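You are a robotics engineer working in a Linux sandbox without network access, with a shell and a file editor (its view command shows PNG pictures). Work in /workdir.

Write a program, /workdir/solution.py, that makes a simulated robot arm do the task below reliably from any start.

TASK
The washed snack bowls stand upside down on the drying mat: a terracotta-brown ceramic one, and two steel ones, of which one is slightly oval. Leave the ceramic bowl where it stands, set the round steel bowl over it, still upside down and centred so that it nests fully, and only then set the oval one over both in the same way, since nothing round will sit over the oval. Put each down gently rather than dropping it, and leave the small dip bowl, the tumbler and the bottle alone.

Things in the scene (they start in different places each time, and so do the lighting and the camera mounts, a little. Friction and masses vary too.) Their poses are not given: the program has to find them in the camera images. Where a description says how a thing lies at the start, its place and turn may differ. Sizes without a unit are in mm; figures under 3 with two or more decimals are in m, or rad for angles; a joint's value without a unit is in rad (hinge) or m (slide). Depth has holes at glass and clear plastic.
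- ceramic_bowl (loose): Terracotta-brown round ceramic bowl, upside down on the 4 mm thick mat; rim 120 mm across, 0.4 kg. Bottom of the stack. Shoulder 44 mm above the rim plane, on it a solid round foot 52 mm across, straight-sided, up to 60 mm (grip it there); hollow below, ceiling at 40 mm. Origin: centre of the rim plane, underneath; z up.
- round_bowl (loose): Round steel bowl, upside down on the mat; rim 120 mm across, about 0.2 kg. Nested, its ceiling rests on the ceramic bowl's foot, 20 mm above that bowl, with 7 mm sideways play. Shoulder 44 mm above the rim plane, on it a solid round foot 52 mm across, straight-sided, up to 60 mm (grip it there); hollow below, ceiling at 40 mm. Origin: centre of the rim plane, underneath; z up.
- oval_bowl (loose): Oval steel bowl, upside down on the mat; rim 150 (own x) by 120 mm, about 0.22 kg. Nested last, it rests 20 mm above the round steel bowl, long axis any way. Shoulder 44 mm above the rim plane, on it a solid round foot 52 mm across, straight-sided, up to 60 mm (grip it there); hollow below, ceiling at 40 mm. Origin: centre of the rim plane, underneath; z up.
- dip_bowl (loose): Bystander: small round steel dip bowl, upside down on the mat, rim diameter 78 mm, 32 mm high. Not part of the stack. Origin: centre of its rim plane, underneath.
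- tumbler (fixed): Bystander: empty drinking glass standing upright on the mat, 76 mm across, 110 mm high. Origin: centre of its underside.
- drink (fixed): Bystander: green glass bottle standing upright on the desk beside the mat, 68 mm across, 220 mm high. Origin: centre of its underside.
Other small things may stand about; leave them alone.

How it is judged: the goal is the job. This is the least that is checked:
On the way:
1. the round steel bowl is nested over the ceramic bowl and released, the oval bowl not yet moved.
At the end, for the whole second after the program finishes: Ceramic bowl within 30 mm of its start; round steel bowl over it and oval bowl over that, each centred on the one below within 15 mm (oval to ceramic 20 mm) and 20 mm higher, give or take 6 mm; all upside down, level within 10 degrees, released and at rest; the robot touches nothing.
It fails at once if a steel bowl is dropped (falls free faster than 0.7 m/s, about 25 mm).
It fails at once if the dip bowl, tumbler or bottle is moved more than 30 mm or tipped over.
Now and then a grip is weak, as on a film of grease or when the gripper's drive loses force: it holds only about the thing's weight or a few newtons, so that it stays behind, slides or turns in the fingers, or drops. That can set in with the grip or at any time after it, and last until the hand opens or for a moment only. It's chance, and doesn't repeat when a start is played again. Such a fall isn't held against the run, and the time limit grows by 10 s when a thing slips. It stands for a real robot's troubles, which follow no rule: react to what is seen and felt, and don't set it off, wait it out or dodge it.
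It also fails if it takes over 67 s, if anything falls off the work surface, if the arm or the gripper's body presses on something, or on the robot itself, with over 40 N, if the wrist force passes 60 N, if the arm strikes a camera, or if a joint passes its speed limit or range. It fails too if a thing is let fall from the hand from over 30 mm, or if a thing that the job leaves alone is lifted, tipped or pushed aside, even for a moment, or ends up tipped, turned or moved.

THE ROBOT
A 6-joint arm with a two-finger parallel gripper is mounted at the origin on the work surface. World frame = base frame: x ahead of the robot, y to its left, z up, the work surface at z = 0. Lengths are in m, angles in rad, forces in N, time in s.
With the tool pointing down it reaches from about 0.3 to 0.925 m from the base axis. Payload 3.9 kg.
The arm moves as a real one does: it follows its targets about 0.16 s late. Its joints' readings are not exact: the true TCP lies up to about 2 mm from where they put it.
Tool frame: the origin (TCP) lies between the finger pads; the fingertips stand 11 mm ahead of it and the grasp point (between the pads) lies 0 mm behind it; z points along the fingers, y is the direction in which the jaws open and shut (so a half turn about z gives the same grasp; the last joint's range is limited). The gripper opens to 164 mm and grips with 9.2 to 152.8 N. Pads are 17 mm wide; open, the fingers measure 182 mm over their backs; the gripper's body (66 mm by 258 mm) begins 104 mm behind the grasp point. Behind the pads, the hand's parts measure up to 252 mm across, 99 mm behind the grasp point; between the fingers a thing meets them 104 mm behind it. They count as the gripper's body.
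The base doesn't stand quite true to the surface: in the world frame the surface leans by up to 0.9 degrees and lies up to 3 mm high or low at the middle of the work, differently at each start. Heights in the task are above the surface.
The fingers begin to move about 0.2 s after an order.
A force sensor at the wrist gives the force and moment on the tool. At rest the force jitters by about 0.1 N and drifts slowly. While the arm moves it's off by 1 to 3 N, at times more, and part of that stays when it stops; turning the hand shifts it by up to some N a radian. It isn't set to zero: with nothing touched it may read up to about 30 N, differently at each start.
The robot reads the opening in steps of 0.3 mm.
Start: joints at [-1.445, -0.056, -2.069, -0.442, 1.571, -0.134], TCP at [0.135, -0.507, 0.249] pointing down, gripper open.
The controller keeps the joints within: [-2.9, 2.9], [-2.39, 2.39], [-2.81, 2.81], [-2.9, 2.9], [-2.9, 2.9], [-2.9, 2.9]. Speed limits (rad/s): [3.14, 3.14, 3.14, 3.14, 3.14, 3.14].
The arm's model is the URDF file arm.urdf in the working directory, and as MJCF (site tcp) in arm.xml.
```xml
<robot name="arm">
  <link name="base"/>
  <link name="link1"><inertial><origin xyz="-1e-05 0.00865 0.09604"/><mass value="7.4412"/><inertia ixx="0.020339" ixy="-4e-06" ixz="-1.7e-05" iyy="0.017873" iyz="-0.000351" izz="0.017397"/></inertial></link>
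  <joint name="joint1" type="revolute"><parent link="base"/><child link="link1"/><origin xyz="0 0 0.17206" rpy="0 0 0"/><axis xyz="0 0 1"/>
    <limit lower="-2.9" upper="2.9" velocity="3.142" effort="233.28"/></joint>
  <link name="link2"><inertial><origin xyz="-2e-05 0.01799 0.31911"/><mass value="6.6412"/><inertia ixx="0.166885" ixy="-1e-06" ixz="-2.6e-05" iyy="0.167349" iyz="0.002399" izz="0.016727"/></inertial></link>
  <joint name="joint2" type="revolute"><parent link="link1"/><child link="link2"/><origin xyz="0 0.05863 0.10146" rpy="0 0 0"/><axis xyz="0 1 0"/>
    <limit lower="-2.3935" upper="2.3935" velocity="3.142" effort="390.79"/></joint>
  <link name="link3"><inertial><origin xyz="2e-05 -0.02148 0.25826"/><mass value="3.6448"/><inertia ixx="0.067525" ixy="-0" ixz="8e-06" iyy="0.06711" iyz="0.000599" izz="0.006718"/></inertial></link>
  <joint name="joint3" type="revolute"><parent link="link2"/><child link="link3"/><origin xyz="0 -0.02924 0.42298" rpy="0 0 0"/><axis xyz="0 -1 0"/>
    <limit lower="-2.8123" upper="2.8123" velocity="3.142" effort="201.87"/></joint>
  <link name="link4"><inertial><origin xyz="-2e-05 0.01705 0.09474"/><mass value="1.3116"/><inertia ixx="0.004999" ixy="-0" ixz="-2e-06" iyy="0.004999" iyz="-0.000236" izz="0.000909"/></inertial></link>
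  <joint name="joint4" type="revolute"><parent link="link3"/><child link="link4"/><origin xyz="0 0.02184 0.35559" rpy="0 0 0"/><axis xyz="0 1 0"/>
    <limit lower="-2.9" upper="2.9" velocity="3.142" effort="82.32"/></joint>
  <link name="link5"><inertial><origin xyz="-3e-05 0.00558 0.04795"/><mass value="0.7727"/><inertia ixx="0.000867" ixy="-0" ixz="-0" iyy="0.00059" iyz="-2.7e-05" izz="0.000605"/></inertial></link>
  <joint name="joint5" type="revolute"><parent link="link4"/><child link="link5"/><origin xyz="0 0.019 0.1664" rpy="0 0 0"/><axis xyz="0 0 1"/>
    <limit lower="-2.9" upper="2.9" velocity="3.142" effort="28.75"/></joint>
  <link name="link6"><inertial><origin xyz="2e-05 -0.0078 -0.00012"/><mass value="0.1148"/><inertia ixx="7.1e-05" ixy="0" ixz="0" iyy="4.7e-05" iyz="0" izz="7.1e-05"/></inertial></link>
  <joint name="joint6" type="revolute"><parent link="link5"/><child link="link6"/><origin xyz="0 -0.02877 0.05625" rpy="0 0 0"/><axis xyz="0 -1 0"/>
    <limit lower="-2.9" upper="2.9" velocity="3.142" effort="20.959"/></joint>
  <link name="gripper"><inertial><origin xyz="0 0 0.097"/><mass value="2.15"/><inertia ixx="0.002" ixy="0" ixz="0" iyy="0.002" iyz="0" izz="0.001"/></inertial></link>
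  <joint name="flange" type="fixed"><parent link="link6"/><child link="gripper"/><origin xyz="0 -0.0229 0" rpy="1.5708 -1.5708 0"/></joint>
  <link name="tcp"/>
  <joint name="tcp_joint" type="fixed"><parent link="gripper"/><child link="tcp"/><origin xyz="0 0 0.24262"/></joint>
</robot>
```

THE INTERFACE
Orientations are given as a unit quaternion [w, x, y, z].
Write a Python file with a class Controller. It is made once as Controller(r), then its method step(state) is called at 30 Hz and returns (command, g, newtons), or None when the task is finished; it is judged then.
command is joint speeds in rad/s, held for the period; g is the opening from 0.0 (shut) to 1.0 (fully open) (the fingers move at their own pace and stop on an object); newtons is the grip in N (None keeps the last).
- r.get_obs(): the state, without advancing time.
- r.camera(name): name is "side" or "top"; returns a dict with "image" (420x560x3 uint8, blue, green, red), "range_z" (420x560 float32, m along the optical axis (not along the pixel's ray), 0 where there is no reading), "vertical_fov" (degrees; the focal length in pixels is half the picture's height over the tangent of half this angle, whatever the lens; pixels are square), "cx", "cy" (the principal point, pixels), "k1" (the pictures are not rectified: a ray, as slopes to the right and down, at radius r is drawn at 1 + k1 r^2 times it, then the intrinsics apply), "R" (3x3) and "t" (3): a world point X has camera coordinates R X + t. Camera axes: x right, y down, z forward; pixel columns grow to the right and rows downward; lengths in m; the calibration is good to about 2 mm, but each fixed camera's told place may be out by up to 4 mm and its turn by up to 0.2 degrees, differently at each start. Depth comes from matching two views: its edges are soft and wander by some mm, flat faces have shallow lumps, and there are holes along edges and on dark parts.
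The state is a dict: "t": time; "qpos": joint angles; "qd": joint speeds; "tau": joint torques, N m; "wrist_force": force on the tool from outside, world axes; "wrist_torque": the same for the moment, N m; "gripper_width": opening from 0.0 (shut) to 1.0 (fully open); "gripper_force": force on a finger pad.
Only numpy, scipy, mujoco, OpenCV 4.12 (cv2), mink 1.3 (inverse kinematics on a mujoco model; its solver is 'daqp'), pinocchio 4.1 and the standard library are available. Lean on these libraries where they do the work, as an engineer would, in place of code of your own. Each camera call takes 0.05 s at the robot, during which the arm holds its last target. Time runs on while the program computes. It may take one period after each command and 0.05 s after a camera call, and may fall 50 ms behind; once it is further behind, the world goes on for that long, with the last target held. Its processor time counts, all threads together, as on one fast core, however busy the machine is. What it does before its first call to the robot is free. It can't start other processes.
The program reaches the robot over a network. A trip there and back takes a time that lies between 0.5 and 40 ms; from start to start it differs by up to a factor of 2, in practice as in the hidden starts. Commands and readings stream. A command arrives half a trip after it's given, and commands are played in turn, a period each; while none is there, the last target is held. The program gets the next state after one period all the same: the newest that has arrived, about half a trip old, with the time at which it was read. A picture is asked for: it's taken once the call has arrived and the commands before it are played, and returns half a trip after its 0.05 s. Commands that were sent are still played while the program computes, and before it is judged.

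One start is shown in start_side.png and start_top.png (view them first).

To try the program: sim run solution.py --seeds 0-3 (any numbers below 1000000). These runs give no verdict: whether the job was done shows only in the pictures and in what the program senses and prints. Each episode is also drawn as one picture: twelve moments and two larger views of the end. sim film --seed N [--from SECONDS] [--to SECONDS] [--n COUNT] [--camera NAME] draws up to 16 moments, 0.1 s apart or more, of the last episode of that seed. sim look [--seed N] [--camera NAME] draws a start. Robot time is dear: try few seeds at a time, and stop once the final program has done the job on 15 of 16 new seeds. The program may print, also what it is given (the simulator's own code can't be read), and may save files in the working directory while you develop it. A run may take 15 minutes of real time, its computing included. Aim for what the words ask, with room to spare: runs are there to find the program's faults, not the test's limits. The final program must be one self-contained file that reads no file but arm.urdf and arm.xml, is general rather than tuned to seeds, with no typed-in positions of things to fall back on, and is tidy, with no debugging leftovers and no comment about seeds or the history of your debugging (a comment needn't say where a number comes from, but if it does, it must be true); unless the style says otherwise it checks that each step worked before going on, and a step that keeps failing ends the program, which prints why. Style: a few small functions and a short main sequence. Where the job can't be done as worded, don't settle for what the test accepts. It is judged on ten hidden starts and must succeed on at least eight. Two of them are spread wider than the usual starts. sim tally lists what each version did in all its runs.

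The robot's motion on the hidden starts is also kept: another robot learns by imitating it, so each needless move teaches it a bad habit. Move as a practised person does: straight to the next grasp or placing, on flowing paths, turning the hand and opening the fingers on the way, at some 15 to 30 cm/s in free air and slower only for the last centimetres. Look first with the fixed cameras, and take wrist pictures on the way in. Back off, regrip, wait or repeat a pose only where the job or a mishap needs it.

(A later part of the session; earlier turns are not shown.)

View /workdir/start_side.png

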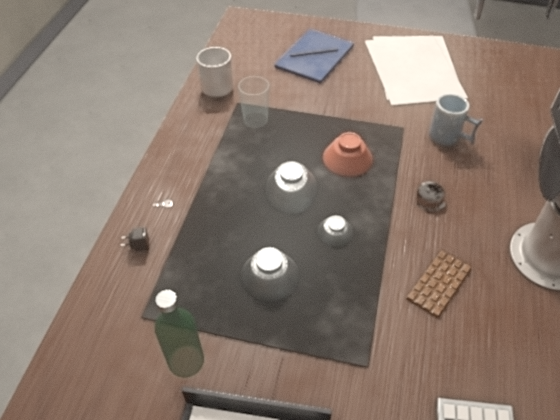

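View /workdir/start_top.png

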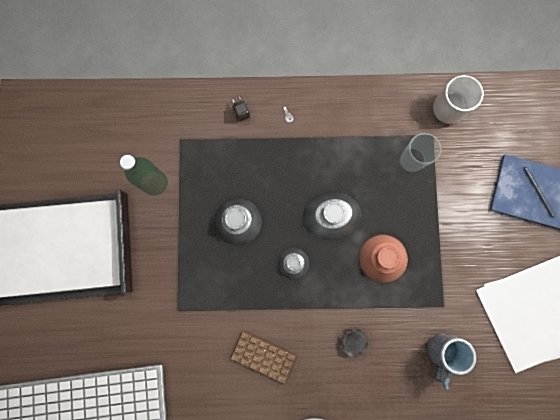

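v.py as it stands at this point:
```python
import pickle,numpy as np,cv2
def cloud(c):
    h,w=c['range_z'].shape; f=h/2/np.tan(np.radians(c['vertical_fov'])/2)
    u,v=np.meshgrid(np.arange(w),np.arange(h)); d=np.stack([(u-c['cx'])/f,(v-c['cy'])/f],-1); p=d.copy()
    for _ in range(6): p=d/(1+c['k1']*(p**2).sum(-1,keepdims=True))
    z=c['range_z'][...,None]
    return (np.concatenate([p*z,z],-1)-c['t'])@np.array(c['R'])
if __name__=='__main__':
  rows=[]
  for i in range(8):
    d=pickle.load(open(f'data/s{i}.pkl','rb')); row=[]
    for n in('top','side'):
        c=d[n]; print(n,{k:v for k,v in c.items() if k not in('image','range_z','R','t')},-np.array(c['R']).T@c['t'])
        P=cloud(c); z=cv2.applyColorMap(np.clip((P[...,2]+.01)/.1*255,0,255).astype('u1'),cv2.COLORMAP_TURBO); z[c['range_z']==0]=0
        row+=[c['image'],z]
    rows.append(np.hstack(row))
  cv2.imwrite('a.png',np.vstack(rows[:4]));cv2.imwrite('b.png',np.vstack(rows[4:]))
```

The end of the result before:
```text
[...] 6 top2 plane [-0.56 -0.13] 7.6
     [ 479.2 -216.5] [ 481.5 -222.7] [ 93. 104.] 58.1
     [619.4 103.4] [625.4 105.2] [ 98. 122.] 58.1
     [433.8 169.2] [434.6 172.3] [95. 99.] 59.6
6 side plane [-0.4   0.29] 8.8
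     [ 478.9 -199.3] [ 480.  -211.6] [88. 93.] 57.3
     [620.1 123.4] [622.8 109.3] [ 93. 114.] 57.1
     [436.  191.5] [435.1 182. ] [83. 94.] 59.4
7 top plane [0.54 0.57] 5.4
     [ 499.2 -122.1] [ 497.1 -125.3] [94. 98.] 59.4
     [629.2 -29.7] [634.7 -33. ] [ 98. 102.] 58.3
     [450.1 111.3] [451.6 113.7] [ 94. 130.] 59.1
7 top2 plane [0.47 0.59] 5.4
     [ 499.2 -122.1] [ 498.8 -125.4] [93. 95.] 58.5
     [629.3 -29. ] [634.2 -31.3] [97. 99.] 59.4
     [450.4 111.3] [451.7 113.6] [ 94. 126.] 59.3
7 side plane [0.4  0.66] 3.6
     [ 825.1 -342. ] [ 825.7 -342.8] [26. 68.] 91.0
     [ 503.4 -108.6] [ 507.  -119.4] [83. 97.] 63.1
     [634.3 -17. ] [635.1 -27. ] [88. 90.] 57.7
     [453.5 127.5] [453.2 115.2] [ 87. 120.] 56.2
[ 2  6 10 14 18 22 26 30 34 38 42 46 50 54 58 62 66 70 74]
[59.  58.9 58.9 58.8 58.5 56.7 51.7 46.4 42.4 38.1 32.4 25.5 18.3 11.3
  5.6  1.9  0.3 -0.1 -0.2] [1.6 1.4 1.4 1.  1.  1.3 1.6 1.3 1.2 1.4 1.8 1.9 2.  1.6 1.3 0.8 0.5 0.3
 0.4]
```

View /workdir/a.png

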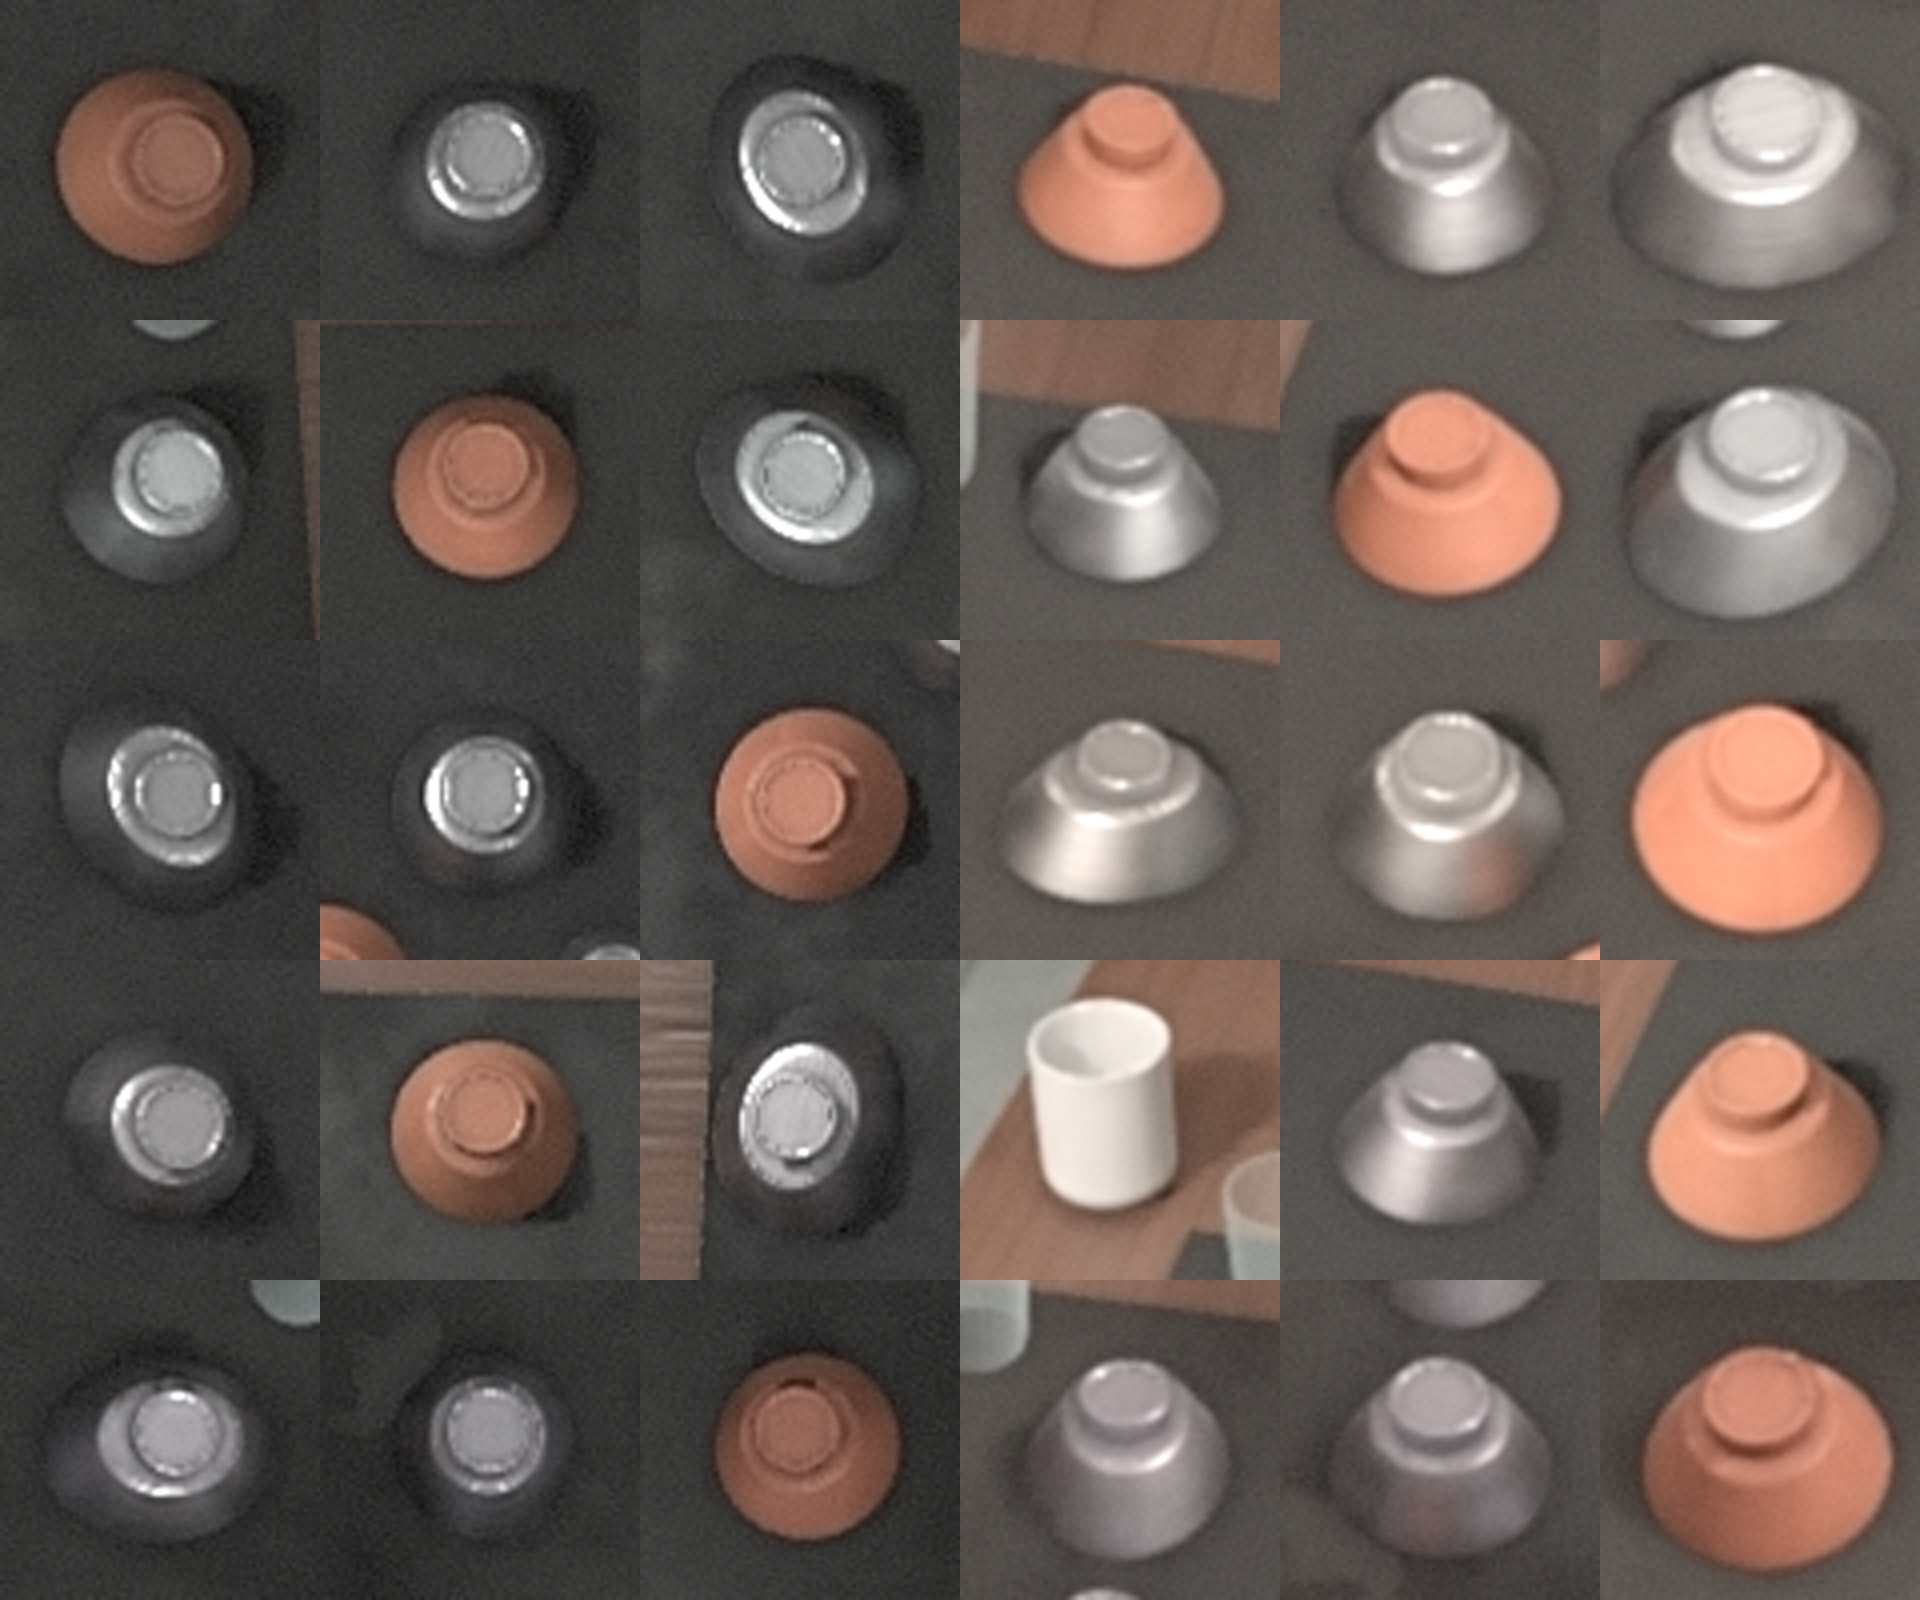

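```bash
cd /workdir; cat > p2.py <<'E'
import pickle,numpy as np,cv2,time,mujoco
from v import cloud
from scipy.optimize import least_squares
np.set_printoptions(precision=1,suppress=True,linewidth=200)
def plane(P,ok):
    p=P[ok]; m=np.abs(p[:,2])<.02
    A=np.c_[p[:,:2],np.ones(len(p))]
    for tol in(.008,.005,.005,.005):
        c=np.linalg.lstsq(A[m],p[m,2],rcond=None)[0]; m=np.abs(A@c-p[:,2])<tol
    return c
def sdf(b,P):
    ax=np.r_[b[3:5],1];ax/=np.linalg.norm(ax); ex=np.cross([0,1,0],ax);ex/=np.linalg.norm(ex)
    x,y,z=((P-b[:3])@np.c_[ex,np.cross(ax,ex),ax]).T
    r=np.hypot(x,y)+1e-9
    rho=r-np.hypot(b[5],b[6])-(b[5]*(x*x-y*y)+b[6]*2*x*y)/r**2
    sl=(.06-SH)/.044
    body=np.maximum((rho-.06+(z+.06)*sl)/np.hypot(1,sl),z+.016)
    return np.minimum(body,np.maximum(r-.026,z))
for SH in(.035,.038):
 D=[];T=[]
 for i in range(8):
    d=pickle.load(open(f'data/s{i}.pkl','rb')); res={};fr={}
    for n in('top','top2','side'):
        c=d[n];P=cloud(c); ok=(c['range_z']>0)&(P[...,0]>.38)&(P[...,0]<.76)&(abs(P[...,1])<.31)
        pl=plane(P,ok); P[...,2]-=P[...,:2]@pl[:2]+pl[2];H=P[...,2]
        g=cv2.morphologyEx(c['range_z'],cv2.MORPH_GRADIENT,np.ones((3,3)))
        ok=(c['range_z']>0)&(P[...,0]>.3)&(P[...,0]<.79)&(abs(P[...,1])<.38)
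        if n=='top':
            k,l=cv2.connectedComponents((ok&(H>.018)).astype('u1'))
            seeds=[P[l==j].mean(0) for j in range(1,k) if (l==j).sum()>800]
        res[n]=[];fr[n]=[]
        for s in seeds:
            p=P[ok&(g<.025)&(H>.008)&(np.linalg.norm(P[...,:2]-s[:2],axis=-1)<.08)]
            t=time.time()
            f=least_squares(lambda v:sdf(np.r_[v[:2],.06,0,0,v[2:]],p),np.r_[s[:2],.001,.001],loss='cauchy',f_scale=.003,x_scale=.01)
            f2=least_squares(lambda v:sdf(v,p),np.r_[s[:2],.06,0,0,.001,.001],loss='cauchy',f_scale=.003,x_scale=[.01]*3+[.2,.2,.01,.01],ftol=1e-4)
            res[n].append(f.x[:2]*1e3); fr[n].append(np.r_[(f2.x[:2]-f.x[:2])*1e3,f2.x[2]*1e3,np.degrees(f2.x[3:5]),np.hypot(*f2.x[5:])*2e3,np.hypot(*f.x[2:])*2e3,np.std(f2.fun)*1e3,len(p),f2.nfev])
    a=np.array(res['side'])-res['top'];b=np.array(res['top2'])-res['top']
    if SH==.035: print(i,a.ravel(),b.ravel())
    if i<2:print(np.array(fr['top']),'\n',np.array(fr['side']))
    D.append(a);T.append([fr['top'],fr['side']])
 D=np.array(D);print(SH,D.mean((0,1)),D.std(1,ddof=1).mean(0));T=np.array(T);print(T.mean((0,2)),T.std((0,2)))
m=mujoco.MjModel.from_xml_path('arm.xml');dd=mujoco.MjData(m);dd.qpos[:]=d['st']['qpos'];mujoco.mj_forward(m,dd);np.set_printoptions(precision=3);print(dd.site_xpos,dd.site_xmat.reshape(3,3))
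E
python3 p2.py
```

```text
0 [-6.4 -2.2 -6.7 -1.2 -7.3 -1.5] [-0.2  0.9 -1.1  0.4  0.8 -0.5]
[[  -1.8   -1.5   59.4   -1.7   -1.4    0.9    0.5    2.  1462.    14. ]
 [   2.8   -0.8   56.7    2.5   -1.1   14.1   11.5    2.4 1908.    12. ]
 [  -1.     0.7   59.7   -1.     0.6    3.     2.7    2.  1643.    17. ]] 
 [[  -0.1    3.    56.4    0.7   -0.4    3.8    4.7    2.1 1416.     7. ]
 [  -0.2    0.1   58.7   -0.1   -0.5   12.6   11.9    2.2 2524.     9. ]
 [   0.5   -0.    60.     0.4   -0.     0.5    0.4    2.2 1263.    18. ]]
1 [  4.4 -13.1   0.5  -6.1   3.2 -12.2] [ 1.9  0.8 -0.1  0.5  0.5 -0.7]
[[   0.    -2.5   58.3    0.3   -2.3    1.9    0.6    2.2 1287.    12. ]
 [  -0.3   -1.9   58.1   -0.3   -1.7    4.2    2.5    2.4 1437.    16. ]
 [   1.7   -1.2   60.2    1.6   -1.1   11.7   11.9    2.3 1938.    16. ]] 
 [[   0.1   -1.2   59.     0.9   -3.4    2.8    5.1    2.2 1624.    17. ]
 [   1.1    0.4   61.3    0.7    1.1    0.6    1.     2.3 1175.    19. ]
 [   1.9    1.    57.9    2.2    0.1   12.6   11.3    2.5 2373.    11. ]]
2 [ 5.6 -1.9  2.6  0.3  1.4 -1.5] [-0.7 -1.5 -0.6  0.9 -0.6 -1.8]
3 [-6.6  6.4  0.3  2.7 -4.4  8.9] [-0.9  0.2  0.2 -0.  -0.2 -0.7]
4 [4.2 1.4 4.9 4.7 2.3 0.3] [ 0.2  1.  -1.   0.5 -0.8  0.1]
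5 [ 3.2 -1.7  0.7 -0.7  5.2 -2. ] [-0.9  0.8  0.3 -0.1  1.2 -0.2]
6 [ 1.9 -0.8  0.4  5.5  2.3  4.3] [ 0.3 -1.8 -0.6  1.  -0.3 -0.4]
7 [ 3.6 -0.5  7.  -0.3  3.1 -1.4] [ 0.3  1.   0.3  0.6 -0.2 -0.6]
0.035 [ 1.1 -0.5] [1.9 1.9]
[[  -0.1   -0.8   58.8    0.    -0.8    5.8    4.9    2.2 1606.1   13.6]
 [   0.     0.7   58.1    0.3   -0.6    5.2    5.     2.3 1734.1   15.3]] [[  1.6   1.1   1.    1.5   1.    5.2   5.    0.2 192.4   2.6]
 [  1.8   1.5   1.8   1.8   1.8   5.    4.6   0.2 478.    9.2]]
[[  -0.6   -0.2   58.5   -1.5    0.1    0.     0.     2.  1462.    21. ]
 [   3.1   -0.    56.2    2.9   -0.5   12.3    9.6    2.7 1908.    15. ]
 [  -0.5    0.6   58.9   -0.5    0.6    1.4    0.5    2.1 1643.    14. ]] 
 [[  -0.1    3.1   55.8    1.2   -1.5    1.9    4.1    2.2 1416.    19. ]
 [   0.1   -0.2   58.5    0.2   -0.9   11.1   10.5    2.2 2524.     9. ]
 [   1.9    2.8   59.8    1.9    2.5    0.     0.     2.4 1263.    32. ]]
[[  -1.3   -0.8   57.8   -1.3   -1.     0.1    0.     2.5 1287.   102. ]
 [  -1.3   -2.    57.2   -1.3   -2.     2.6    0.3    2.5 1437.    16. ]
 [   1.4   -1.6   59.5    1.4   -1.4   10.1    9.8    2.4 1938.    16. ]] 
 [[  -0.1   -1.7   58.5    0.9   -4.5    0.6    3.3    2.4 1624.    45. ]
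 [  -0.9    5.2   60.4   -0.9    5.6    0.     0.     2.6 1175.    21. ]
 [   2.4    1.    57.4    2.8   -0.1   11.2    9.8    2.6 2373.    13. ]]
0.038 [ 1.4 -1.5] [2.  2.1]
[[   0.1   -0.4   58.1   -0.1   -0.5    4.3    3.4    2.4 1606.1   22.3]
 [  -0.4    0.8   57.7   -0.    -0.9    3.8    3.9    2.4 1734.1   22.8]] [[  1.5   1.6   0.9   1.3   1.5   5.1   4.5   0.2 192.4  20.4]
 [  1.9   1.8   1.8   2.    2.4   4.9   4.4   0.2 478.   13.6]]
[[ 0.135 -0.507  0.249]] [[ 0.257 -0.966 -0.   ]
 [-0.966 -0.257  0.001]
 [-0.001 -0.    -1.   ]]
```

```bash
cd /workdir; cat > solution.py <<'E'
"""Nest the round steel bowl, then the oval one, upside down over the ceramic bowl.

Positions are in the mat frame: the world's x and y, with z the height above the mat.
Actions are generators that yield one robot command per control period.
"""
from dataclasses import dataclass, replace

import cv2
import mink
import mujoco
import numpy as np
from scipy.interpolate import BSpline
from scipy.optimize import least_squares
from scipy.spatial import cKDTree
from scipy.spatial.transform import Rotation, Slerp

DT = 1 / 30
UP = np.array([0.0, 0.0, 1.0])
CAMERAS = ("top", "side")

MAT_THICKNESS = 0.004
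RIM_RADIUS, SHOULDER_RADIUS, FOOT_RADIUS, OVAL_RADIUS = 0.060, 0.035, 0.026, 0.075
BOWL_HEIGHT, SHOULDER_HEIGHT, NEST_STEP = 0.060, 0.044, 0.020
TUMBLER, BOTTLE = (0.038, 0.110), (0.034, 0.220)  # radius, height

FULL_OPENING, READY_OPENING = 0.164, 0.084
FINGERTIP, PALM = 0.011, 0.099  # ahead of and behind the TCP
GRIP_FORCE, TOUCH_FORCE, BUMP_FORCE = 35.0, 3.5, 18.0

FREE_SPEED, TOUCH_SPEED, TURN_SPEED, ACCELERATION = 0.28, 0.018, 1.2, 0.7
TOUCH_ZONE = 0.014  # the last stretch of a placing, felt out slowly
CLEARANCE = 0.025
MIN_REACH = 0.38
ATTEMPTS = 4


class Failure(Exception):
    """The job cannot go on."""


class Mishap(Exception):
    """A step went wrong, and may be tried again after a fresh look."""


# ---------------------------------------------------------------- bowl model

@dataclass
class Bowl:
    foot: np.ndarray  # centre of the foot's top face
    lean: tuple = (0.0, 0.0)  # slopes of the axis towards x and y
    stretch: tuple = (0.001, 0.001)  # cos 2a and sin 2a terms of the radius

    @property
    def axis(self):
        return unit(np.array([*self.lean, 1.0]))

    def distance(self, points):
        """Signed distance of points from the outer surface."""
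        ex = unit(np.array([1.0, 0.0, -self.lean[0]]))
        x, y, z = np.array([ex, np.cross(self.axis, ex), self.axis]) @ (points - self.foot).T
        r = np.hypot(x, y) + 1e-9
        a, b = self.stretch
        rim = RIM_RADIUS + np.hypot(a, b) + (a * (x * x - y * y) + 2 * b * x * y) / r**2
        taper = (RIM_RADIUS - SHOULDER_RADIUS) / SHOULDER_HEIGHT
        wall = (r - rim + taper * (z + BOWL_HEIGHT)) / np.hypot(1, taper)
        body = np.maximum(wall, z + BOWL_HEIGHT - SHOULDER_HEIGHT)
        return np.minimum(body, np.maximum(r - FOOT_RADIUS, z))

    def covers(self, points, margin):
        above_rim = (points - self.foot) @ self.axis > -BOWL_HEIGHT - margin
        return above_rim & (self.distance(points) < margin)

    def support(self, points):
        """Points on the surface, less those that the bowl should have hidden."""
        return self.covers(points, 0.004).sum() - 2 * self.covers(points, -0.004).sum()


def unit(v):
    return v / max(np.linalg.norm(v), 1e-9)


def apart(a, b):
    """Horizontal distance."""
    return np.hypot(a[..., 0] - b[0], a[..., 1] - b[1])


def best_fit(make, start, points):
    """Robustly fit the bowl make(parameters) to the points."""
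    if len(points) < 50:
        return make(start)
    points = points[::1 + len(points) // 900]
    return make(least_squares(lambda v: make(v).distance(points), start, loss="cauchy",
                              f_scale=0.003, x_scale="jac", ftol=1e-4, max_nfev=20).x)


def fit_standing(bowl, points):
    """Refine the place and outline of a level bowl of known height."""
    near = points[bowl.covers(points, 0.02)]
    return best_fit(lambda v: Bowl(np.r_[v[:2], bowl.foot[2]], stretch=v[2:]),
                    np.r_[bowl.foot[:2], bowl.stretch], near)


def fit_loose(bowl, points):
    """Refine the whole pose and the outline of a bowl."""
    near = points[bowl.covers(points, 0.025)]
    return best_fit(lambda v: Bowl(v[:3], v[3:5], v[5:]),
                    np.r_[bowl.foot, bowl.lean, bowl.stretch], near)


def is_nested(bowl, base):
    return (apart(bowl.foot, base.foot) < 0.012
            and abs(bowl.foot[2] - base.foot[2] - NEST_STEP) < 0.006
            and bowl.axis[2] > np.cos(np.radians(8)))


# ---------------------------------------------------------------- vision

def pixel_rays(shot):
    """The camera's place, and each pixel's undistorted ray per metre of depth."""
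    rows, cols = shot["range_z"].shape
    focal = rows / 2 / np.tan(np.radians(shot["vertical_fov"]) / 2)
    u, v = np.meshgrid((np.arange(cols) - shot["cx"]) / focal, (np.arange(rows) - shot["cy"]) / focal)
    scale = 1.0
    for _ in range(4):
        scale = 1 + shot["k1"] * (u * u + v * v) / scale**2
    turn = np.asarray(shot["R"])
    return -turn.T @ shot["t"], np.dstack([u / scale, v / scale, np.ones_like(u)]) @ turn


def plane_z(plane, points):
    return points[..., 0] * plane[0] + points[..., 1] * plane[1] + plane[2]


def fit_plane(points):
    terms = np.c_[points[:, :2], np.ones(len(points))]
    error = points[:, 2]
    for tolerance in (0.025, 0.008, 0.005, 0.005):
        keep = np.abs(error) < tolerance
        plane = np.linalg.lstsq(terms[keep], points[keep, 2], rcond=None)[0]
        error = points[:, 2] - terms @ plane
    return plane


def tint(image):
    """Each pixel's shares of blue, green and red."""
    colour = cv2.blur(image.astype(np.float32), (5, 5)) + 1
    return colour / colour.sum(axis=2, keepdims=True)


def sound_depth(shot):
    """Pixels that have a depth and lie on no depth edge."""
    depth = shot["range_z"]
    return (depth > 0) & (cv2.morphologyEx(depth, cv2.MORPH_GRADIENT, np.ones((3, 3))) < 0.025)


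def blobs(mask, least, most):
    count, labels, stats, _ = cv2.connectedComponentsWithStats(mask.astype(np.uint8))
    return [labels == i for i in range(1, count) if least <= stats[i, cv2.CC_STAT_AREA] <= most]


def spot_bowls(shot, cloud):
    """The three large bowls as seen from above, the ceramic one first."""
    cloud = cloud.copy()
    cloud[..., 2] -= plane_z(fit_plane(cloud[::4, ::4].reshape(-1, 3)), cloud)
    points = cloud[sound_depth(shot) & (cloud[..., 2] > 0.012)]
    found = []
    for blob in blobs((shot["range_z"] > 0) & (cloud[..., 2] > 0.04), 200, 2000):
        if abs(np.percentile(cloud[blob][:, 2], 85) - BOWL_HEIGHT) > 0.012:
            continue
        guess = Bowl(np.r_[cloud[blob].mean(axis=0)[:2], BOWL_HEIGHT])
        near = points[apart(points, guess.foot) < OVAL_RADIUS]
        bowl = fit_standing(guess, near)
        likeness = bowl.support(near) / max(len(near), 1000)
        colour = shot["image"][blob].mean(axis=0)
        if likeness > 0.4:
            found.append((likeness, colour[2] / colour.sum(), bowl))
    if len(found) < 3:
        raise Mishap(f"only {len(found)} of the three bowls can be seen")
    best = sorted(found, key=lambda f: -f[0])[:3]
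    return [f[2] for f in sorted(best, key=lambda f: -f[1])]


def mat_points(shot, cloud, bowls):
    """Low points that have the tint of the surface around the bowls."""
    cloud, shares = cloud[::3, ::3], tint(shot["image"])[::3, ::3]
    gap = np.min([apart(cloud, bowl.foot) for bowl in bowls], axis=0)
    low = (np.abs(cloud[..., 2]) < 0.025) & (gap > OVAL_RADIUS) & (gap < 0.35)
    usual = np.median(shares[low & (gap < 0.11)], axis=0)
    return cloud[low & (np.linalg.norm(shares - usual, axis=2) < 0.025)]


def glass_points(shot, eye, rays):
    """Outlines of the tumbler and the bottle, which show from above as holes in the depth."""
    holes = cv2.morphologyEx((shot["range_z"] == 0).astype(np.uint8), cv2.MORPH_OPEN, np.ones((7, 7)))
    holes = cv2.morphologyEx(holes, cv2.MORPH_CLOSE, np.ones((17, 17)))
    points = []
    for blob in blobs(holes, 400, 4000):
        colour = shot["image"][blob].mean(axis=0)
        radius, height = BOTTLE if colour[1] / colour.sum() > 0.375 else TUMBLER
        ray = rays[blob].mean(axis=0)
        x, y, _ = eye + ray * (height / 2 - eye[2]) / ray[2]
        points += [(x + radius * np.cos(a), y + radius * np.sin(a), z)
                   for a in np.arange(0, 2 * np.pi, 0.3) for z in np.arange(height, 0, -0.02)]
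    return np.reshape(points, (-1, 3))


class Scene:
    """The bowls and obstacles, with both cameras brought into one frame."""

    def __init__(self, robot):
        self.robot = robot
        self.eye, self.rays, self.plane, self.shift = {}, {}, {}, {}
        shots = {name: robot.camera(name) for name in CAMERAS}
        for name, shot in shots.items():
            self.eye[name], self.rays[name] = pixel_rays(shot)
        guesses = spot_bowls(shots["top"], self.cloud("top", shots["top"]))
        self.mat = self.level_cameras(shots, guesses)
        ceramic, *steel = self.align_cameras(shots, guesses)
        steel.sort(key=lambda bowl: np.hypot(*bowl.stretch))
        if np.hypot(*steel[1].stretch) - np.hypot(*steel[0].stretch) < 0.002:
            raise Mishap("the oval bowl cannot be told from the round one")
        self.bowls = dict(ceramic=ceramic, round=steel[0], oval=steel[1])
        points = np.vstack([self.points(name, shot)[::2] for name, shot in shots.items()])
        for bowl in self.bowls.values():
            points = points[~bowl.covers(points, 0.015)]
        self.clutter = np.vstack([points, glass_points(shots["top"], self.eye["top"], self.rays["top"])])

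    def level_cameras(self, shots, bowls):
        """Find the mat in each view; return its plane, weighing the views against its nominal height."""
        mats = {name: mat_points(shot, self.cloud(name, shot), bowls) for name, shot in shots.items()}
        self.plane = {name: fit_plane(points) for name, points in mats.items()}
        plane = 0.7 * self.plane["top"] + 0.3 * self.plane["side"]
        plane[2] += (MAT_THICKNESS - plane_z(plane, mats["top"].mean(axis=0))) / 2
        return plane

    def align_cameras(self, shots, guesses):
        """Shift the two views to meet halfway; return the bowls as both see them."""
        top, side = ([fit_standing(bowl, points) for bowl in guesses]
                     for points in (self.points(name, shots[name]) for name in CAMERAS))
        gap = np.mean([b.foot - a.foot for a, b in zip(top, side)], axis=0)
        self.shift = {"top": gap / 2, "side": -gap / 2}
        return [Bowl((a.foot + b.foot) / 2, stretch=(a.stretch + b.stretch) / 2) for a, b in zip(top, side)]

    def cloud(self, name, shot):
        return self.eye[name] + self.rays[name] * shot["range_z"][..., None]

    def points(self, name, shot):
        """Points of the things that stand on the desk, in the mat frame."""
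        cloud = self.cloud(name, shot)
        cloud[..., 2] -= plane_z(self.plane[name], cloud)
        points = cloud[sound_depth(shot) & (cloud[..., 2] > 0.01) & (cloud[..., 2] < 0.25)]
        return points[apart(points, (0, 0)) > 0.2] + self.shift.get(name, 0)

    def look(self, hand, names=("side",)):
        """Fresh points, without those on the hand."""
        points = np.vstack([self.points(name, self.robot.camera(name)) for name in names])
        return points[(hand_gap(*hand, points) > 0.004) & (points[:, 2] < 0.16)]

    def obstacles(self, but=None):
        """Points on everything that stands about, save the named bowl."""
        rings = [bowl.foot + (radius * np.cos(a), radius * np.sin(a), -drop)
                 for name, bowl in self.bowls.items() if name != but
                 for radius, drop in ((FOOT_RADIUS, 0), (0.05, 0.016), (OVAL_RADIUS, 0.045))
                 for a in np.arange(0, 2 * np.pi, 0.3)]
        return np.vstack([self.clutter, rings])

    def check(self, expected, hand):
        """The bowl that the side camera sees about where one is expected, or None."""
        points = self.look(hand)
        points = points[(points - expected.foot) @ expected.axis > 0.004 - BOWL_HEIGHT]
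        bowl = fit_loose(expected, points)
        return bowl if bowl.support(points) > 250 else None

    def search(self, name, hand):
        """Find a bowl wherever it has ended up, and the others if it has nudged them."""
        seen = self.look(hand, CAMERAS)
        seen = seen[np.isinf(cKDTree(self.clutter).query(seen, distance_upper_bound=0.008)[0])]
        others = {key: bowl for key, bowl in self.bowls.items() if key != name}
        points = seen[~np.any([bowl.covers(seen, 0.005) for bowl in others.values()], axis=0)]
        if len(points) < 400:
            return False
        crowd = cKDTree(points).query_ball_point(points[::10], RIM_RADIUS, return_length=True)
        heap = points[apart(points, points[::10][crowd.argmax()]) < OVAL_RADIUS]
        peak = np.median(heap[heap[:, 2] >= np.percentile(heap[:, 2], 85)], axis=0)
        leans = ((0, 0), (0.5, 0), (-0.5, 0), (0, 0.5), (0, -0.5))
        bowl = max((fit_loose(Bowl(peak, lean), points) for lean in leans), key=lambda b: b.support(points))
        bowl = fit_loose(bowl, points)
        if bowl.support(heap) < max(350, 0.55 * len(heap)):
            return False
        self.bowls[name] = bowl
        for key, other in others.items():
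            if not any(apart(b.foot, other.foot) < 0.04 and b.foot[2] > other.foot[2] for b in self.bowls.values()):
                rest = seen[~bowl.covers(seen, 0.006)]
                moved = fit_standing(other, rest)
                if moved.support(rest) > max(400, 1.1 * other.support(rest)):
                    self.bowls[key] = moved
        return True


# ---------------------------------------------------------------- planning

def hand_gap(position, turn, points):
    """Distance of points from the fingers, as opened for a grasp, and from the gripper's body."""
    x, y, z = turn.inv().apply(points - position).T
    boxes = ((0.015, READY_OPENING / 2 + 0.015, FINGERTIP), (0.033, 0.129, -PALM))
    return np.min([np.linalg.norm(np.maximum([abs(x) - dx, abs(y) - dy, z - front], 0), axis=0)
                   for dx, dy, front in boxes], axis=0)


def hand_turn(yaw, axis=UP):
    """The hand pointing against the axis, with its jaws along the heading yaw."""
    x = unit(np.cross([np.cos(yaw), np.sin(yaw), 0], -axis))
    return Rotation.from_matrix(np.column_stack([x, np.cross(-axis, x), -axis]))


def choose_yaw(bowl, seat, obstacles, eye):
    """A jaw heading that is clear at both ends and leaves the side camera its view."""
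    near = obstacles[(apart(obstacles, bowl.foot) < 0.2) | (apart(obstacles, seat) < 0.2)]
    near = near[near[:, 2] > 0.035]

    def cost(yaw):
        total = 0.0
        for place, axis in ((bowl.foot, bowl.axis), (seat, UP)):
            turn = hand_turn(yaw, axis)
            jaw = turn.apply([0, 1, 0])
            gap = hand_gap(place, turn, near[apart(near, place) > 0.055]).min(initial=1.0)
            total += 100 * max(0.0, 0.03 - gap) + (jaw @ unit(eye - place)) ** 2 + jaw[2] ** 2
        return total

    # Headings about the half turn keep the last joint near the middle of its range.
    return min(np.pi + np.radians(np.arange(-90, 91, 10)), key=cost)


def passing_height(start, goal, obstacles, radius, hang):
    """TCP height at which the gripper's body, and what hangs below it, clear all on the way."""
    length = apart(start, goal)
    ahead = unit((goal - start)[:2])
    along, across = np.array([ahead, [-ahead[1], ahead[0]]]) @ (obstacles - start)[:, :2].T
    between = (along > 0) & (along < length)
    return CLEARANCE + max(obstacles[between & (abs(across) < reach + 0.015), 2].max(initial=0) + below
                           for reach, below in ((radius, hang), (0.133, -PALM)))


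def arch(start, goal, height, axis=UP):
    """A smooth path that rises to the height, crosses over and comes down along the axis."""
    height = max(height, goal[2] + 0.05)
    over = goal + axis * (height - goal[2]) / axis[2]
    top = np.r_[start[:2], max(start[2], height)]
    knots = [start, top - UP * min(0.05, 0.6 * (height - start[2])), top] if start[2] < height - 0.005 else [start]
    blend = unit(over - top) * min(0.12, apart(top, over) / 3)
    for point in (top + blend, (top + over) / 2, over - blend):
        reach = min(MIN_REACH, apart(goal, (0, 0)))
        knots.append(np.r_[point[:2] * max(1, reach / apart(point, (0, 0))), point[2]])
    knots += [over, goal + axis * max(0.015, height - goal[2] - 0.07), goal]
    spline = BSpline(np.r_[0, 0, np.linspace(0, 1, len(knots) - 1), 1, 1], np.array(knots), 2)
    return spline(np.linspace(0, 1, 300))


def speed_limits(path, top_speed, end_speed):
    """Distance along the path, and the speed allowed there by its bends and its end."""
    steps = np.diff(path, axis=0)
    lengths = np.linalg.norm(steps, axis=1) + 1e-9
    bend = np.linalg.norm(np.diff(steps / lengths[:, None], axis=0), axis=1) / lengths[1:]
    along = np.r_[0, np.cumsum(lengths)]
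    limit = np.minimum(top_speed, np.r_[top_speed, np.sqrt(2 * ACCELERATION / (bend + 1e-9)), end_speed])
    limit = np.minimum(limit, max(end_speed, 0.03) + 6 * (along[-1] - along))
    for i in reversed(range(len(lengths))):
        limit[i] = min(limit[i], np.sqrt(limit[i + 1] ** 2 + 2 * ACCELERATION * lengths[i]))
    return along, limit


# ---------------------------------------------------------------- motion

class Arm:
    """Turns hand poses in the mat frame into joint speeds, and reads the robot's senses."""

    def __init__(self):
        model = mujoco.MjModel.from_xml_path("arm.xml")
        self.commanded, self.measured = mink.Configuration(model), mink.Configuration(model)
        self.task = mink.FrameTask("tcp", "site", position_cost=1.0, orientation_cost=0.3)
        self.limits = [mink.ConfigurationLimit(model, min_distance_from_limits=0.05),
                       mink.VelocityLimit(model, {model.joint(i).name: 2.2 for i in range(model.njnt)})]
        self.state = self.mat = self.tilt = self.position = self.turn = None
        self.opening = READY_OPENING

    def begin(self, mat):
        self.mat, self.tilt = mat, Rotation.from_rotvec([mat[1], -mat[0], 0])
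        self.commanded.update(self.state["qpos"])
        self.position, self.turn = self.hand

    @property
    def hand(self):
        """The measured position and turn of the TCP."""
        self.measured.update(self.state["qpos"])
        pose = self.measured.get_transform_frame_to_world("tcp", "site").as_matrix()
        return (pose[:3, 3] - UP * plane_z(self.mat, pose[:3, 3]),
                self.tilt.inv() * Rotation.from_matrix(pose[:3, :3]))

    @property
    def width(self):
        return self.state["gripper_width"] * FULL_OPENING

    @property
    def force(self):
        return np.array(self.state["wrist_force"])

    @property
    def slipped(self):
        return self.opening == 0 and self.width < 2 * FOOT_RADIUS - 0.006

    def command(self):
        """The command that takes the arm's target to self.position and self.turn."""
        self.task.set_target(mink.SE3.from_rotation_and_translation(
            mink.SO3.from_matrix((self.tilt * self.turn).as_matrix()),
            self.position + UP * plane_z(self.mat, self.position)))
        speeds = mink.solve_ik(self.commanded, [self.task], DT, "daqp", damping=1e-6, limits=self.limits)
        self.commanded.integrate_inplace(speeds, DT)
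        return speeds, self.opening / FULL_OPENING, GRIP_FORCE

    def wait(self, seconds, until=lambda: False):
        for _ in range(round(seconds / DT)):
            if until():
                return True
            yield self.command()
        return False

    def follow(self, path, turn, end_speed=0.0):
        """Run along the path, turning the hand on the way; stop on a slip or a bump."""
        turns = Slerp([0, 1], Rotation.concatenate([self.turn, turn]))
        length = np.linalg.norm(np.diff(path, axis=0), axis=1).sum()
        angle = (turn * self.turn.inv()).magnitude()
        along, limit = speed_limits(path, min(FREE_SPEED, 0.5 * length * TURN_SPEED / (angle + 1e-6)), end_speed)
        straight = min(0.04, length / 4)
        done, speed, rest_force = 0.0, 0.0, self.force
        while done < length:
            if np.linalg.norm(self.force - rest_force) > BUMP_FORCE and done > straight:
                self.position = self.hand[0]
                raise Mishap("the hand bumped into something")
            if self.slipped:
                speed -= 2 * ACCELERATION * DT
                if speed <= 0:
                    raise Mishap("it slipped out of the fingers")
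            else:
                speed = min(speed + ACCELERATION * DT, max(0.01, np.interp(done + speed * DT / 2, along, limit)))
            done += speed * DT
            share = np.clip((done - straight) / (length - 2 * straight), 0, 1)
            self.position = np.array([np.interp(done, along, column) for column in path.T])
            self.turn = turns(share * share * (3 - 2 * share))
            yield self.command()

    def shift(self, offset):
        yield from self.follow(np.linspace(self.position, self.position + offset, 100), self.turn)

    def touch_down(self, lowest):
        """Sink slowly until the wrist feels the load being borne."""
        forces = []
        while self.position[2] > lowest:
            if self.slipped:
                raise Mishap("it slipped out of the fingers")
            forces.append(self.force)
            if np.linalg.norm(self.force - np.median(forces[-15:], axis=0)) > TOUCH_FORCE:
                self.position[2] = self.hand[0][2]
                return
            self.position[2] -= TOUCH_SPEED * DT
            yield self.command()

    def grip(self):
        self.opening = 0.0
        widths = []

        def stopped():
            widths.append(self.width)
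            return len(widths) > 3 and widths[0] - widths[-1] > 0.002 and np.ptp(widths[-3:]) < 0.0005

        yield from self.wait(2.0, stopped)
        if abs(self.width - 2 * FOOT_RADIUS) > 0.005:
            raise Mishap(f"the fingers missed the foot and stopped at {self.width * 1000:.0f} mm")

    def release(self):
        self.opening = READY_OPENING
        if not (yield from self.wait(2.0, lambda: self.width > 2 * FOOT_RADIUS + 0.014)):
            raise Failure("the fingers do not open")


# ---------------------------------------------------------------- the job

def survey(robot):
    for _ in range(ATTEMPTS):
        try:
            return Scene(robot)
        except Mishap as mishap:
            reason = str(mishap)
    raise Failure(reason)


def pick(arm, scene, name, yaw):
    """Grip the bowl by its foot; return the offset from the cameras' frame to the arm's."""
    bowl = scene.bowls[name]
    if bowl.axis[2] < np.cos(np.radians(50)):
        raise Failure(f"the {name} bowl lies on its side, where its foot cannot be gripped")
    height = passing_height(arm.position, bowl.foot, scene.obstacles(), READY_OPENING / 2 + 0.02, FINGERTIP)
    height = max(height, max(other.foot[2] for other in scene.bowls.values()) + 0.05)
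    yield from arm.follow(arch(arm.position, bowl.foot, height, bowl.axis), hand_turn(yaw, bowl.axis))
    yield from arm.grip()
    held = scene.check(bowl, arm.hand)
    if held is None:
        return np.zeros(3)
    # The jaws centre the foot, so an offset seen along them is the cameras' error.
    jaw = np.array([np.cos(yaw), np.sin(yaw), 0])
    return jaw * np.clip(0.7 * (arm.position - held.foot) @ jaw, -0.005, 0.005)


def place(arm, scene, name, seat, yaw):
    """Carry the held bowl to its seat, lower it until it rests, and let go."""
    sag = OVAL_RADIUS * np.hypot(*scene.bowls[name].axis[:2])
    height = passing_height(arm.position, seat, scene.obstacles(but=name), OVAL_RADIUS, BOWL_HEIGHT)
    height = max(height, seat[2] - NEST_STEP + BOWL_HEIGHT + CLEARANCE, arm.position[2] + 0.04) + sag / 2
    yield from arm.follow(arch(arm.position, seat + UP * TOUCH_ZONE, height), hand_turn(yaw), TOUCH_SPEED)
    yield from arm.touch_down(seat[2] - 0.01)
    yield from arm.release()


def find_again(arm, scene, name):
    """Look for a lost bowl, drawing the hand out of the cameras' way if need be."""
    yield from arm.release()
    for _ in range(ATTEMPTS):
        if scene.search(name, arm.hand):
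            return
        away = unit((arm.position - scene.eye["side"]) * (1, 1, 0))
        yield from arm.shift(0.1 * UP if arm.position[2] < 0.2 else 0.1 * away)
    raise Failure(f"the {name} bowl is nowhere to be seen standing foot up")


def nest(arm, scene, name, onto):
    """Set one bowl over another, and see that it sits there."""
    for _ in range(ATTEMPTS):
        seat = scene.bowls[onto].foot + UP * NEST_STEP
        yaw = choose_yaw(scene.bowls[name], seat, scene.obstacles(but=name), scene.eye["side"])
        try:
            offset = yield from pick(arm, scene, name, yaw)
            yield from place(arm, scene, name, seat + offset, yaw)
            bowl = scene.check(Bowl(seat, stretch=scene.bowls[name].stretch), arm.hand)
            if bowl is None or not is_nested(bowl, scene.bowls[onto]):
                raise Mishap("it is not seen to be nested")
        except Mishap as mishap:
            print(f"{name} bowl: {mishap}; looking again")
            yield from find_again(arm, scene, name)
            bowl = scene.bowls[name]
        if is_nested(bowl, scene.bowls[onto]):
            scene.bowls[name] = replace(bowl, foot=np.r_[(bowl.foot + seat)[:2] / 2, seat[2]], lean=(0.0, 0.0))
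            return
    raise Failure(f"the {name} bowl is not nested after {ATTEMPTS} attempts")


def stack_bowls(robot, arm):
    scene = survey(robot)
    arm.begin(scene.mat)
    yield from nest(arm, scene, "round", onto="ceramic")
    yield from nest(arm, scene, "oval", onto="round")
    yield from arm.shift(0.06 * UP)
    print("done: both steel bowls are nested")


class Controller:
    def __init__(self, r):
        self.arm = Arm()
        self.job = stack_bowls(r, self.arm)

    def step(self, state):
        self.arm.state = state
        try:
            return next(self.job, None)
        except Failure as failure:
            print(f"stopped: {failure}")
            return None
E
cat > off.py <<'E'
import pickle,numpy as np,time,glob,solution as S
np.set_printoptions(precision=1,suppress=True,linewidth=200)
class R:
    def __init__(s,d):s.d=d
    def camera(s,n):return s.d[n]
for i in range(8):
    d=pickle.load(open(f'data/s{i}.pkl','rb'));t=time.process_time();sc=S.Scene(R(d));t1=time.process_time()-t
    print(i,round(t1,2),sc.shift['top']*1e3,[(k,b.foot[:2]*1e3,round(np.hypot(*b.stretch)*2e3,1)) for k,b in sc.bowls.items()],len(sc.clutter))
    g=S.glass_points(d['top'],sc.eye['top'],sc.rays['top']);print('  glass',len(g),[g[abs(g[:,2]-h)<1e-6].mean(0)*1e3 for h in(.11,.22)])
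    for n in('round','oval'):
        t=time.process_time();y=S.choose_yaw(sc.bowls[n],sc.bowls['ceramic'].foot+S.UP*.02,sc.obstacles(n),sc.eye['side']);t1=time.process_time()
        hand=(sc.bowls[n].foot,S.hand_turn(y));b=sc.check(sc.bowls[n],hand);t2=time.process_time()
        f=sc.bowls[n].foot; ok=sc.search(n,(f+S.UP*.1,hand[1]));t3=time.process_time()
        print('  ',round(np.degrees(y)),(b.foot-f)*1e3,np.degrees(b.lean),ok,(sc.bowls[n].foot-f)*1e3,np.degrees(sc.bowls[n].lean),np.array([t1-t,t2-t1,t3-t2])*1e3)
E
OMP_NUM_THREADS=1 OPENBLAS_NUM_THREADS=1 python3 off.py
```

```text
0 0.12 [-3.4 -0.7  0. ] [('ceramic', array([ 485.4, -220.2]), np.float64(1.5)), ('round', array([644. , -55.9]), np.float64(2.6)), ('oval', array([505.7, 147.6]), np.float64(11.6))] 15148
  glass 357 [array([ 709.4, -288.2,  110. ]), array([616.9, 372.8, 220. ])]
   190 [-0.3  2.6 -1.6] [-0.6  2. ] True [-0.7  2.2 -2. ] [-0.5  1.2] [ 5.7 15.1 79.5]
   190 [-0.5 -0.1 -0.8] [-0.6 -1. ] True [ 0.2 -0.6 -1.7] [ 0.4 -0.5] [ 5.8  9.2 88. ]
1 0.12 [ 1.3 -5.3  0. ] [('ceramic', array([665.4,  62. ]), np.float64(2.9)), ('round', array([ 592.1, -231.2]), np.float64(0.7)), ('oval', array([463.3, 133.8]), np.float64(11.4))] 17540
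  glass 357 [array([ 726.1, -250.9,  110. ]), array([679.7, 380.3, 220. ])]
   190 [ 0.5  4.  -0.2] [1.4 1.5] True [1.  1.  0.1] [0.7 1.5] [  5.8  15.4 100.5]
   190 [ 1.1  0.5 -1.6] [1.3 0.8] True [ 3.9  1.4 -1.2] [3.8 0.8] [  5.7  11.  100.8]
2 0.11 [ 1.6 -0.5  0. ] [('ceramic', array([462.8, 214.6]), np.float64(0.9)), ('round', array([591.4, 111.3]), np.float64(1.6)), ('oval', array([ 542.1, -158.4]), np.float64(10.6))] 15215
  glass 252 [array([688.2,  57.5, 110. ]), array([nan, nan, nan])]
   190 [-3.6 -1.7 -2.4] [-3.2 -3.5] True [-0.8 -1.6 -2.1] [-0.4 -2.6] [  5.6  14.5 101. ]
   190 [-1.1  1.7 -1.6] [-0.4  0.2] True [ 1.1 -1.2 -2. ] [ 1.6 -1.1] [  5.4  11.6 101. ]
3 0.1 [-1.9  3.1  0. ] [('ceramic', array([687. ,  87.3]), np.float64(2.0)), ('round', array([ 446.6, -172.7]), np.float64(2.2)), ('oval', array([479.7, 264. ]), np.float64(9.7))] 15337
  glass 252 [array([669.6,  72.9, 110. ]), array([nan, nan, nan])]
   190 [-0.9  2.3 -3. ] [-1.1 -3.3] True [-1.7  0.7 -1.8] [-2.1 -0.6] [  5.4  11.1 101.3]
   200 [-1.  -3.3 -1.2] [-2.4 -2.3] True [ 0.1 -1.7 -1.5] [-0.1 -1.7] [ 6.1 14.5 90.2]
4 0.11 [1.9 1.1 0. ] [('ceramic', array([616.9, 202.9]), np.float64(1.3)), ('round', array([587.9,  -3.5]), np.float64(0.8)), ('oval', array([ 612. , -181.6]), np.float64(12.0))] 14438
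  glass 357 [array([ 732.1, -284.3,  110. ]), array([646.9, 384.8, 220. ])]
   190 [-0.9  1.  -0.9] [-0.2  2. ] True [ 1.2  0.8 -1.6] [0.8 0.9] [ 5.8 12.2 88.8]
   190 [-3.8  1.5 -4. ] [-2.8 -3.8] True [-1.9  0.3 -0.9] [-2.   0.6] [ 6.3 12.6 95.2]
5 0.11 [ 1.5 -0.5  0. ] [('ceramic', array([ 420.9, -241.3]), np.float64(1.6)), ('round', array([550.8, 106.3]), np.float64(0.6)), ('oval', array([697.3, -54.2]), np.float64(11.9))] 15327
  glass 252 [array([677.4,  66.9, 110. ]), array([nan, nan, nan])]
   190 [-1.6  1.2 -2. ] [-0.1 -0.4] True [-0.6 -0.9 -1.2] [-1.1 -0.8] [ 6.1 11.5 93.2]
   190 [ 1.4  1.6 -2.2] [1.  1.2] True [-0.5  1.1 -1.2] [-0.6  0.4] [ 6.2 12.8 90.8]
6 0.12 [0.7 1.4 0. ] [('ceramic', array([ 481. , -220.9]), np.float64(2.8)), ('round', array([436. , 174.3]), np.float64(0.3)), ('oval', array([624.3, 106.6]), np.float64(11.8))] 18562
  glass 252 [array([695.3,  53.9, 110. ]), array([nan, nan, nan])]
   180 [-0.6  3.2 -1.8] [-1.   1.4] True [ 0.3  2.8 -1. ] [0.4 2.9] [ 5.6 21.5 91.8]
   190 [ 1.8 -1.2 -2.6] [ 2.4 -1.3] True [ 1.3 -0.9 -2.2] [ 1.6 -1.3] [ 5.4 12.4 92.5]
7 0.11 [ 2.3 -0.4  0. ] [('ceramic', array([ 504.1, -125.7]), np.float64(0.9)), ('round', array([636.1, -32.4]), np.float64(1.6)), ('oval', array([454.1, 112.9]), np.float64(11.9))] 17100
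  glass 252 [array([688.3,  72.2, 110. ]), array([nan, nan, nan])]
   190 [-0.9  3.2 -5.4] [-0.2 -0.9] True [-0.9  1.  -2.2] [-1.   1.3] [ 5.4 17.7 88.3]
   190 [-3.4 -1.9 -2.4] [-1.9 -3. ] True [-2.2 -1.4 -1.9] [-1.7 -1.7] [ 5.5 11.9 95.4]
/workdir/off.py:9: RuntimeWarning: Mean of empty slice.
  g=S.glass_points(d['top'],sc.eye['top'],sc.rays['top']);print('  glass',len(g),[g[abs(g[:,2]-h)<1e-6].mean(0)*1e3 for h in(.11,.22)])
numpy/_core/_methods.py:136: RuntimeWarning: invalid value encountered in divide
  ret = um.true_divide(
```

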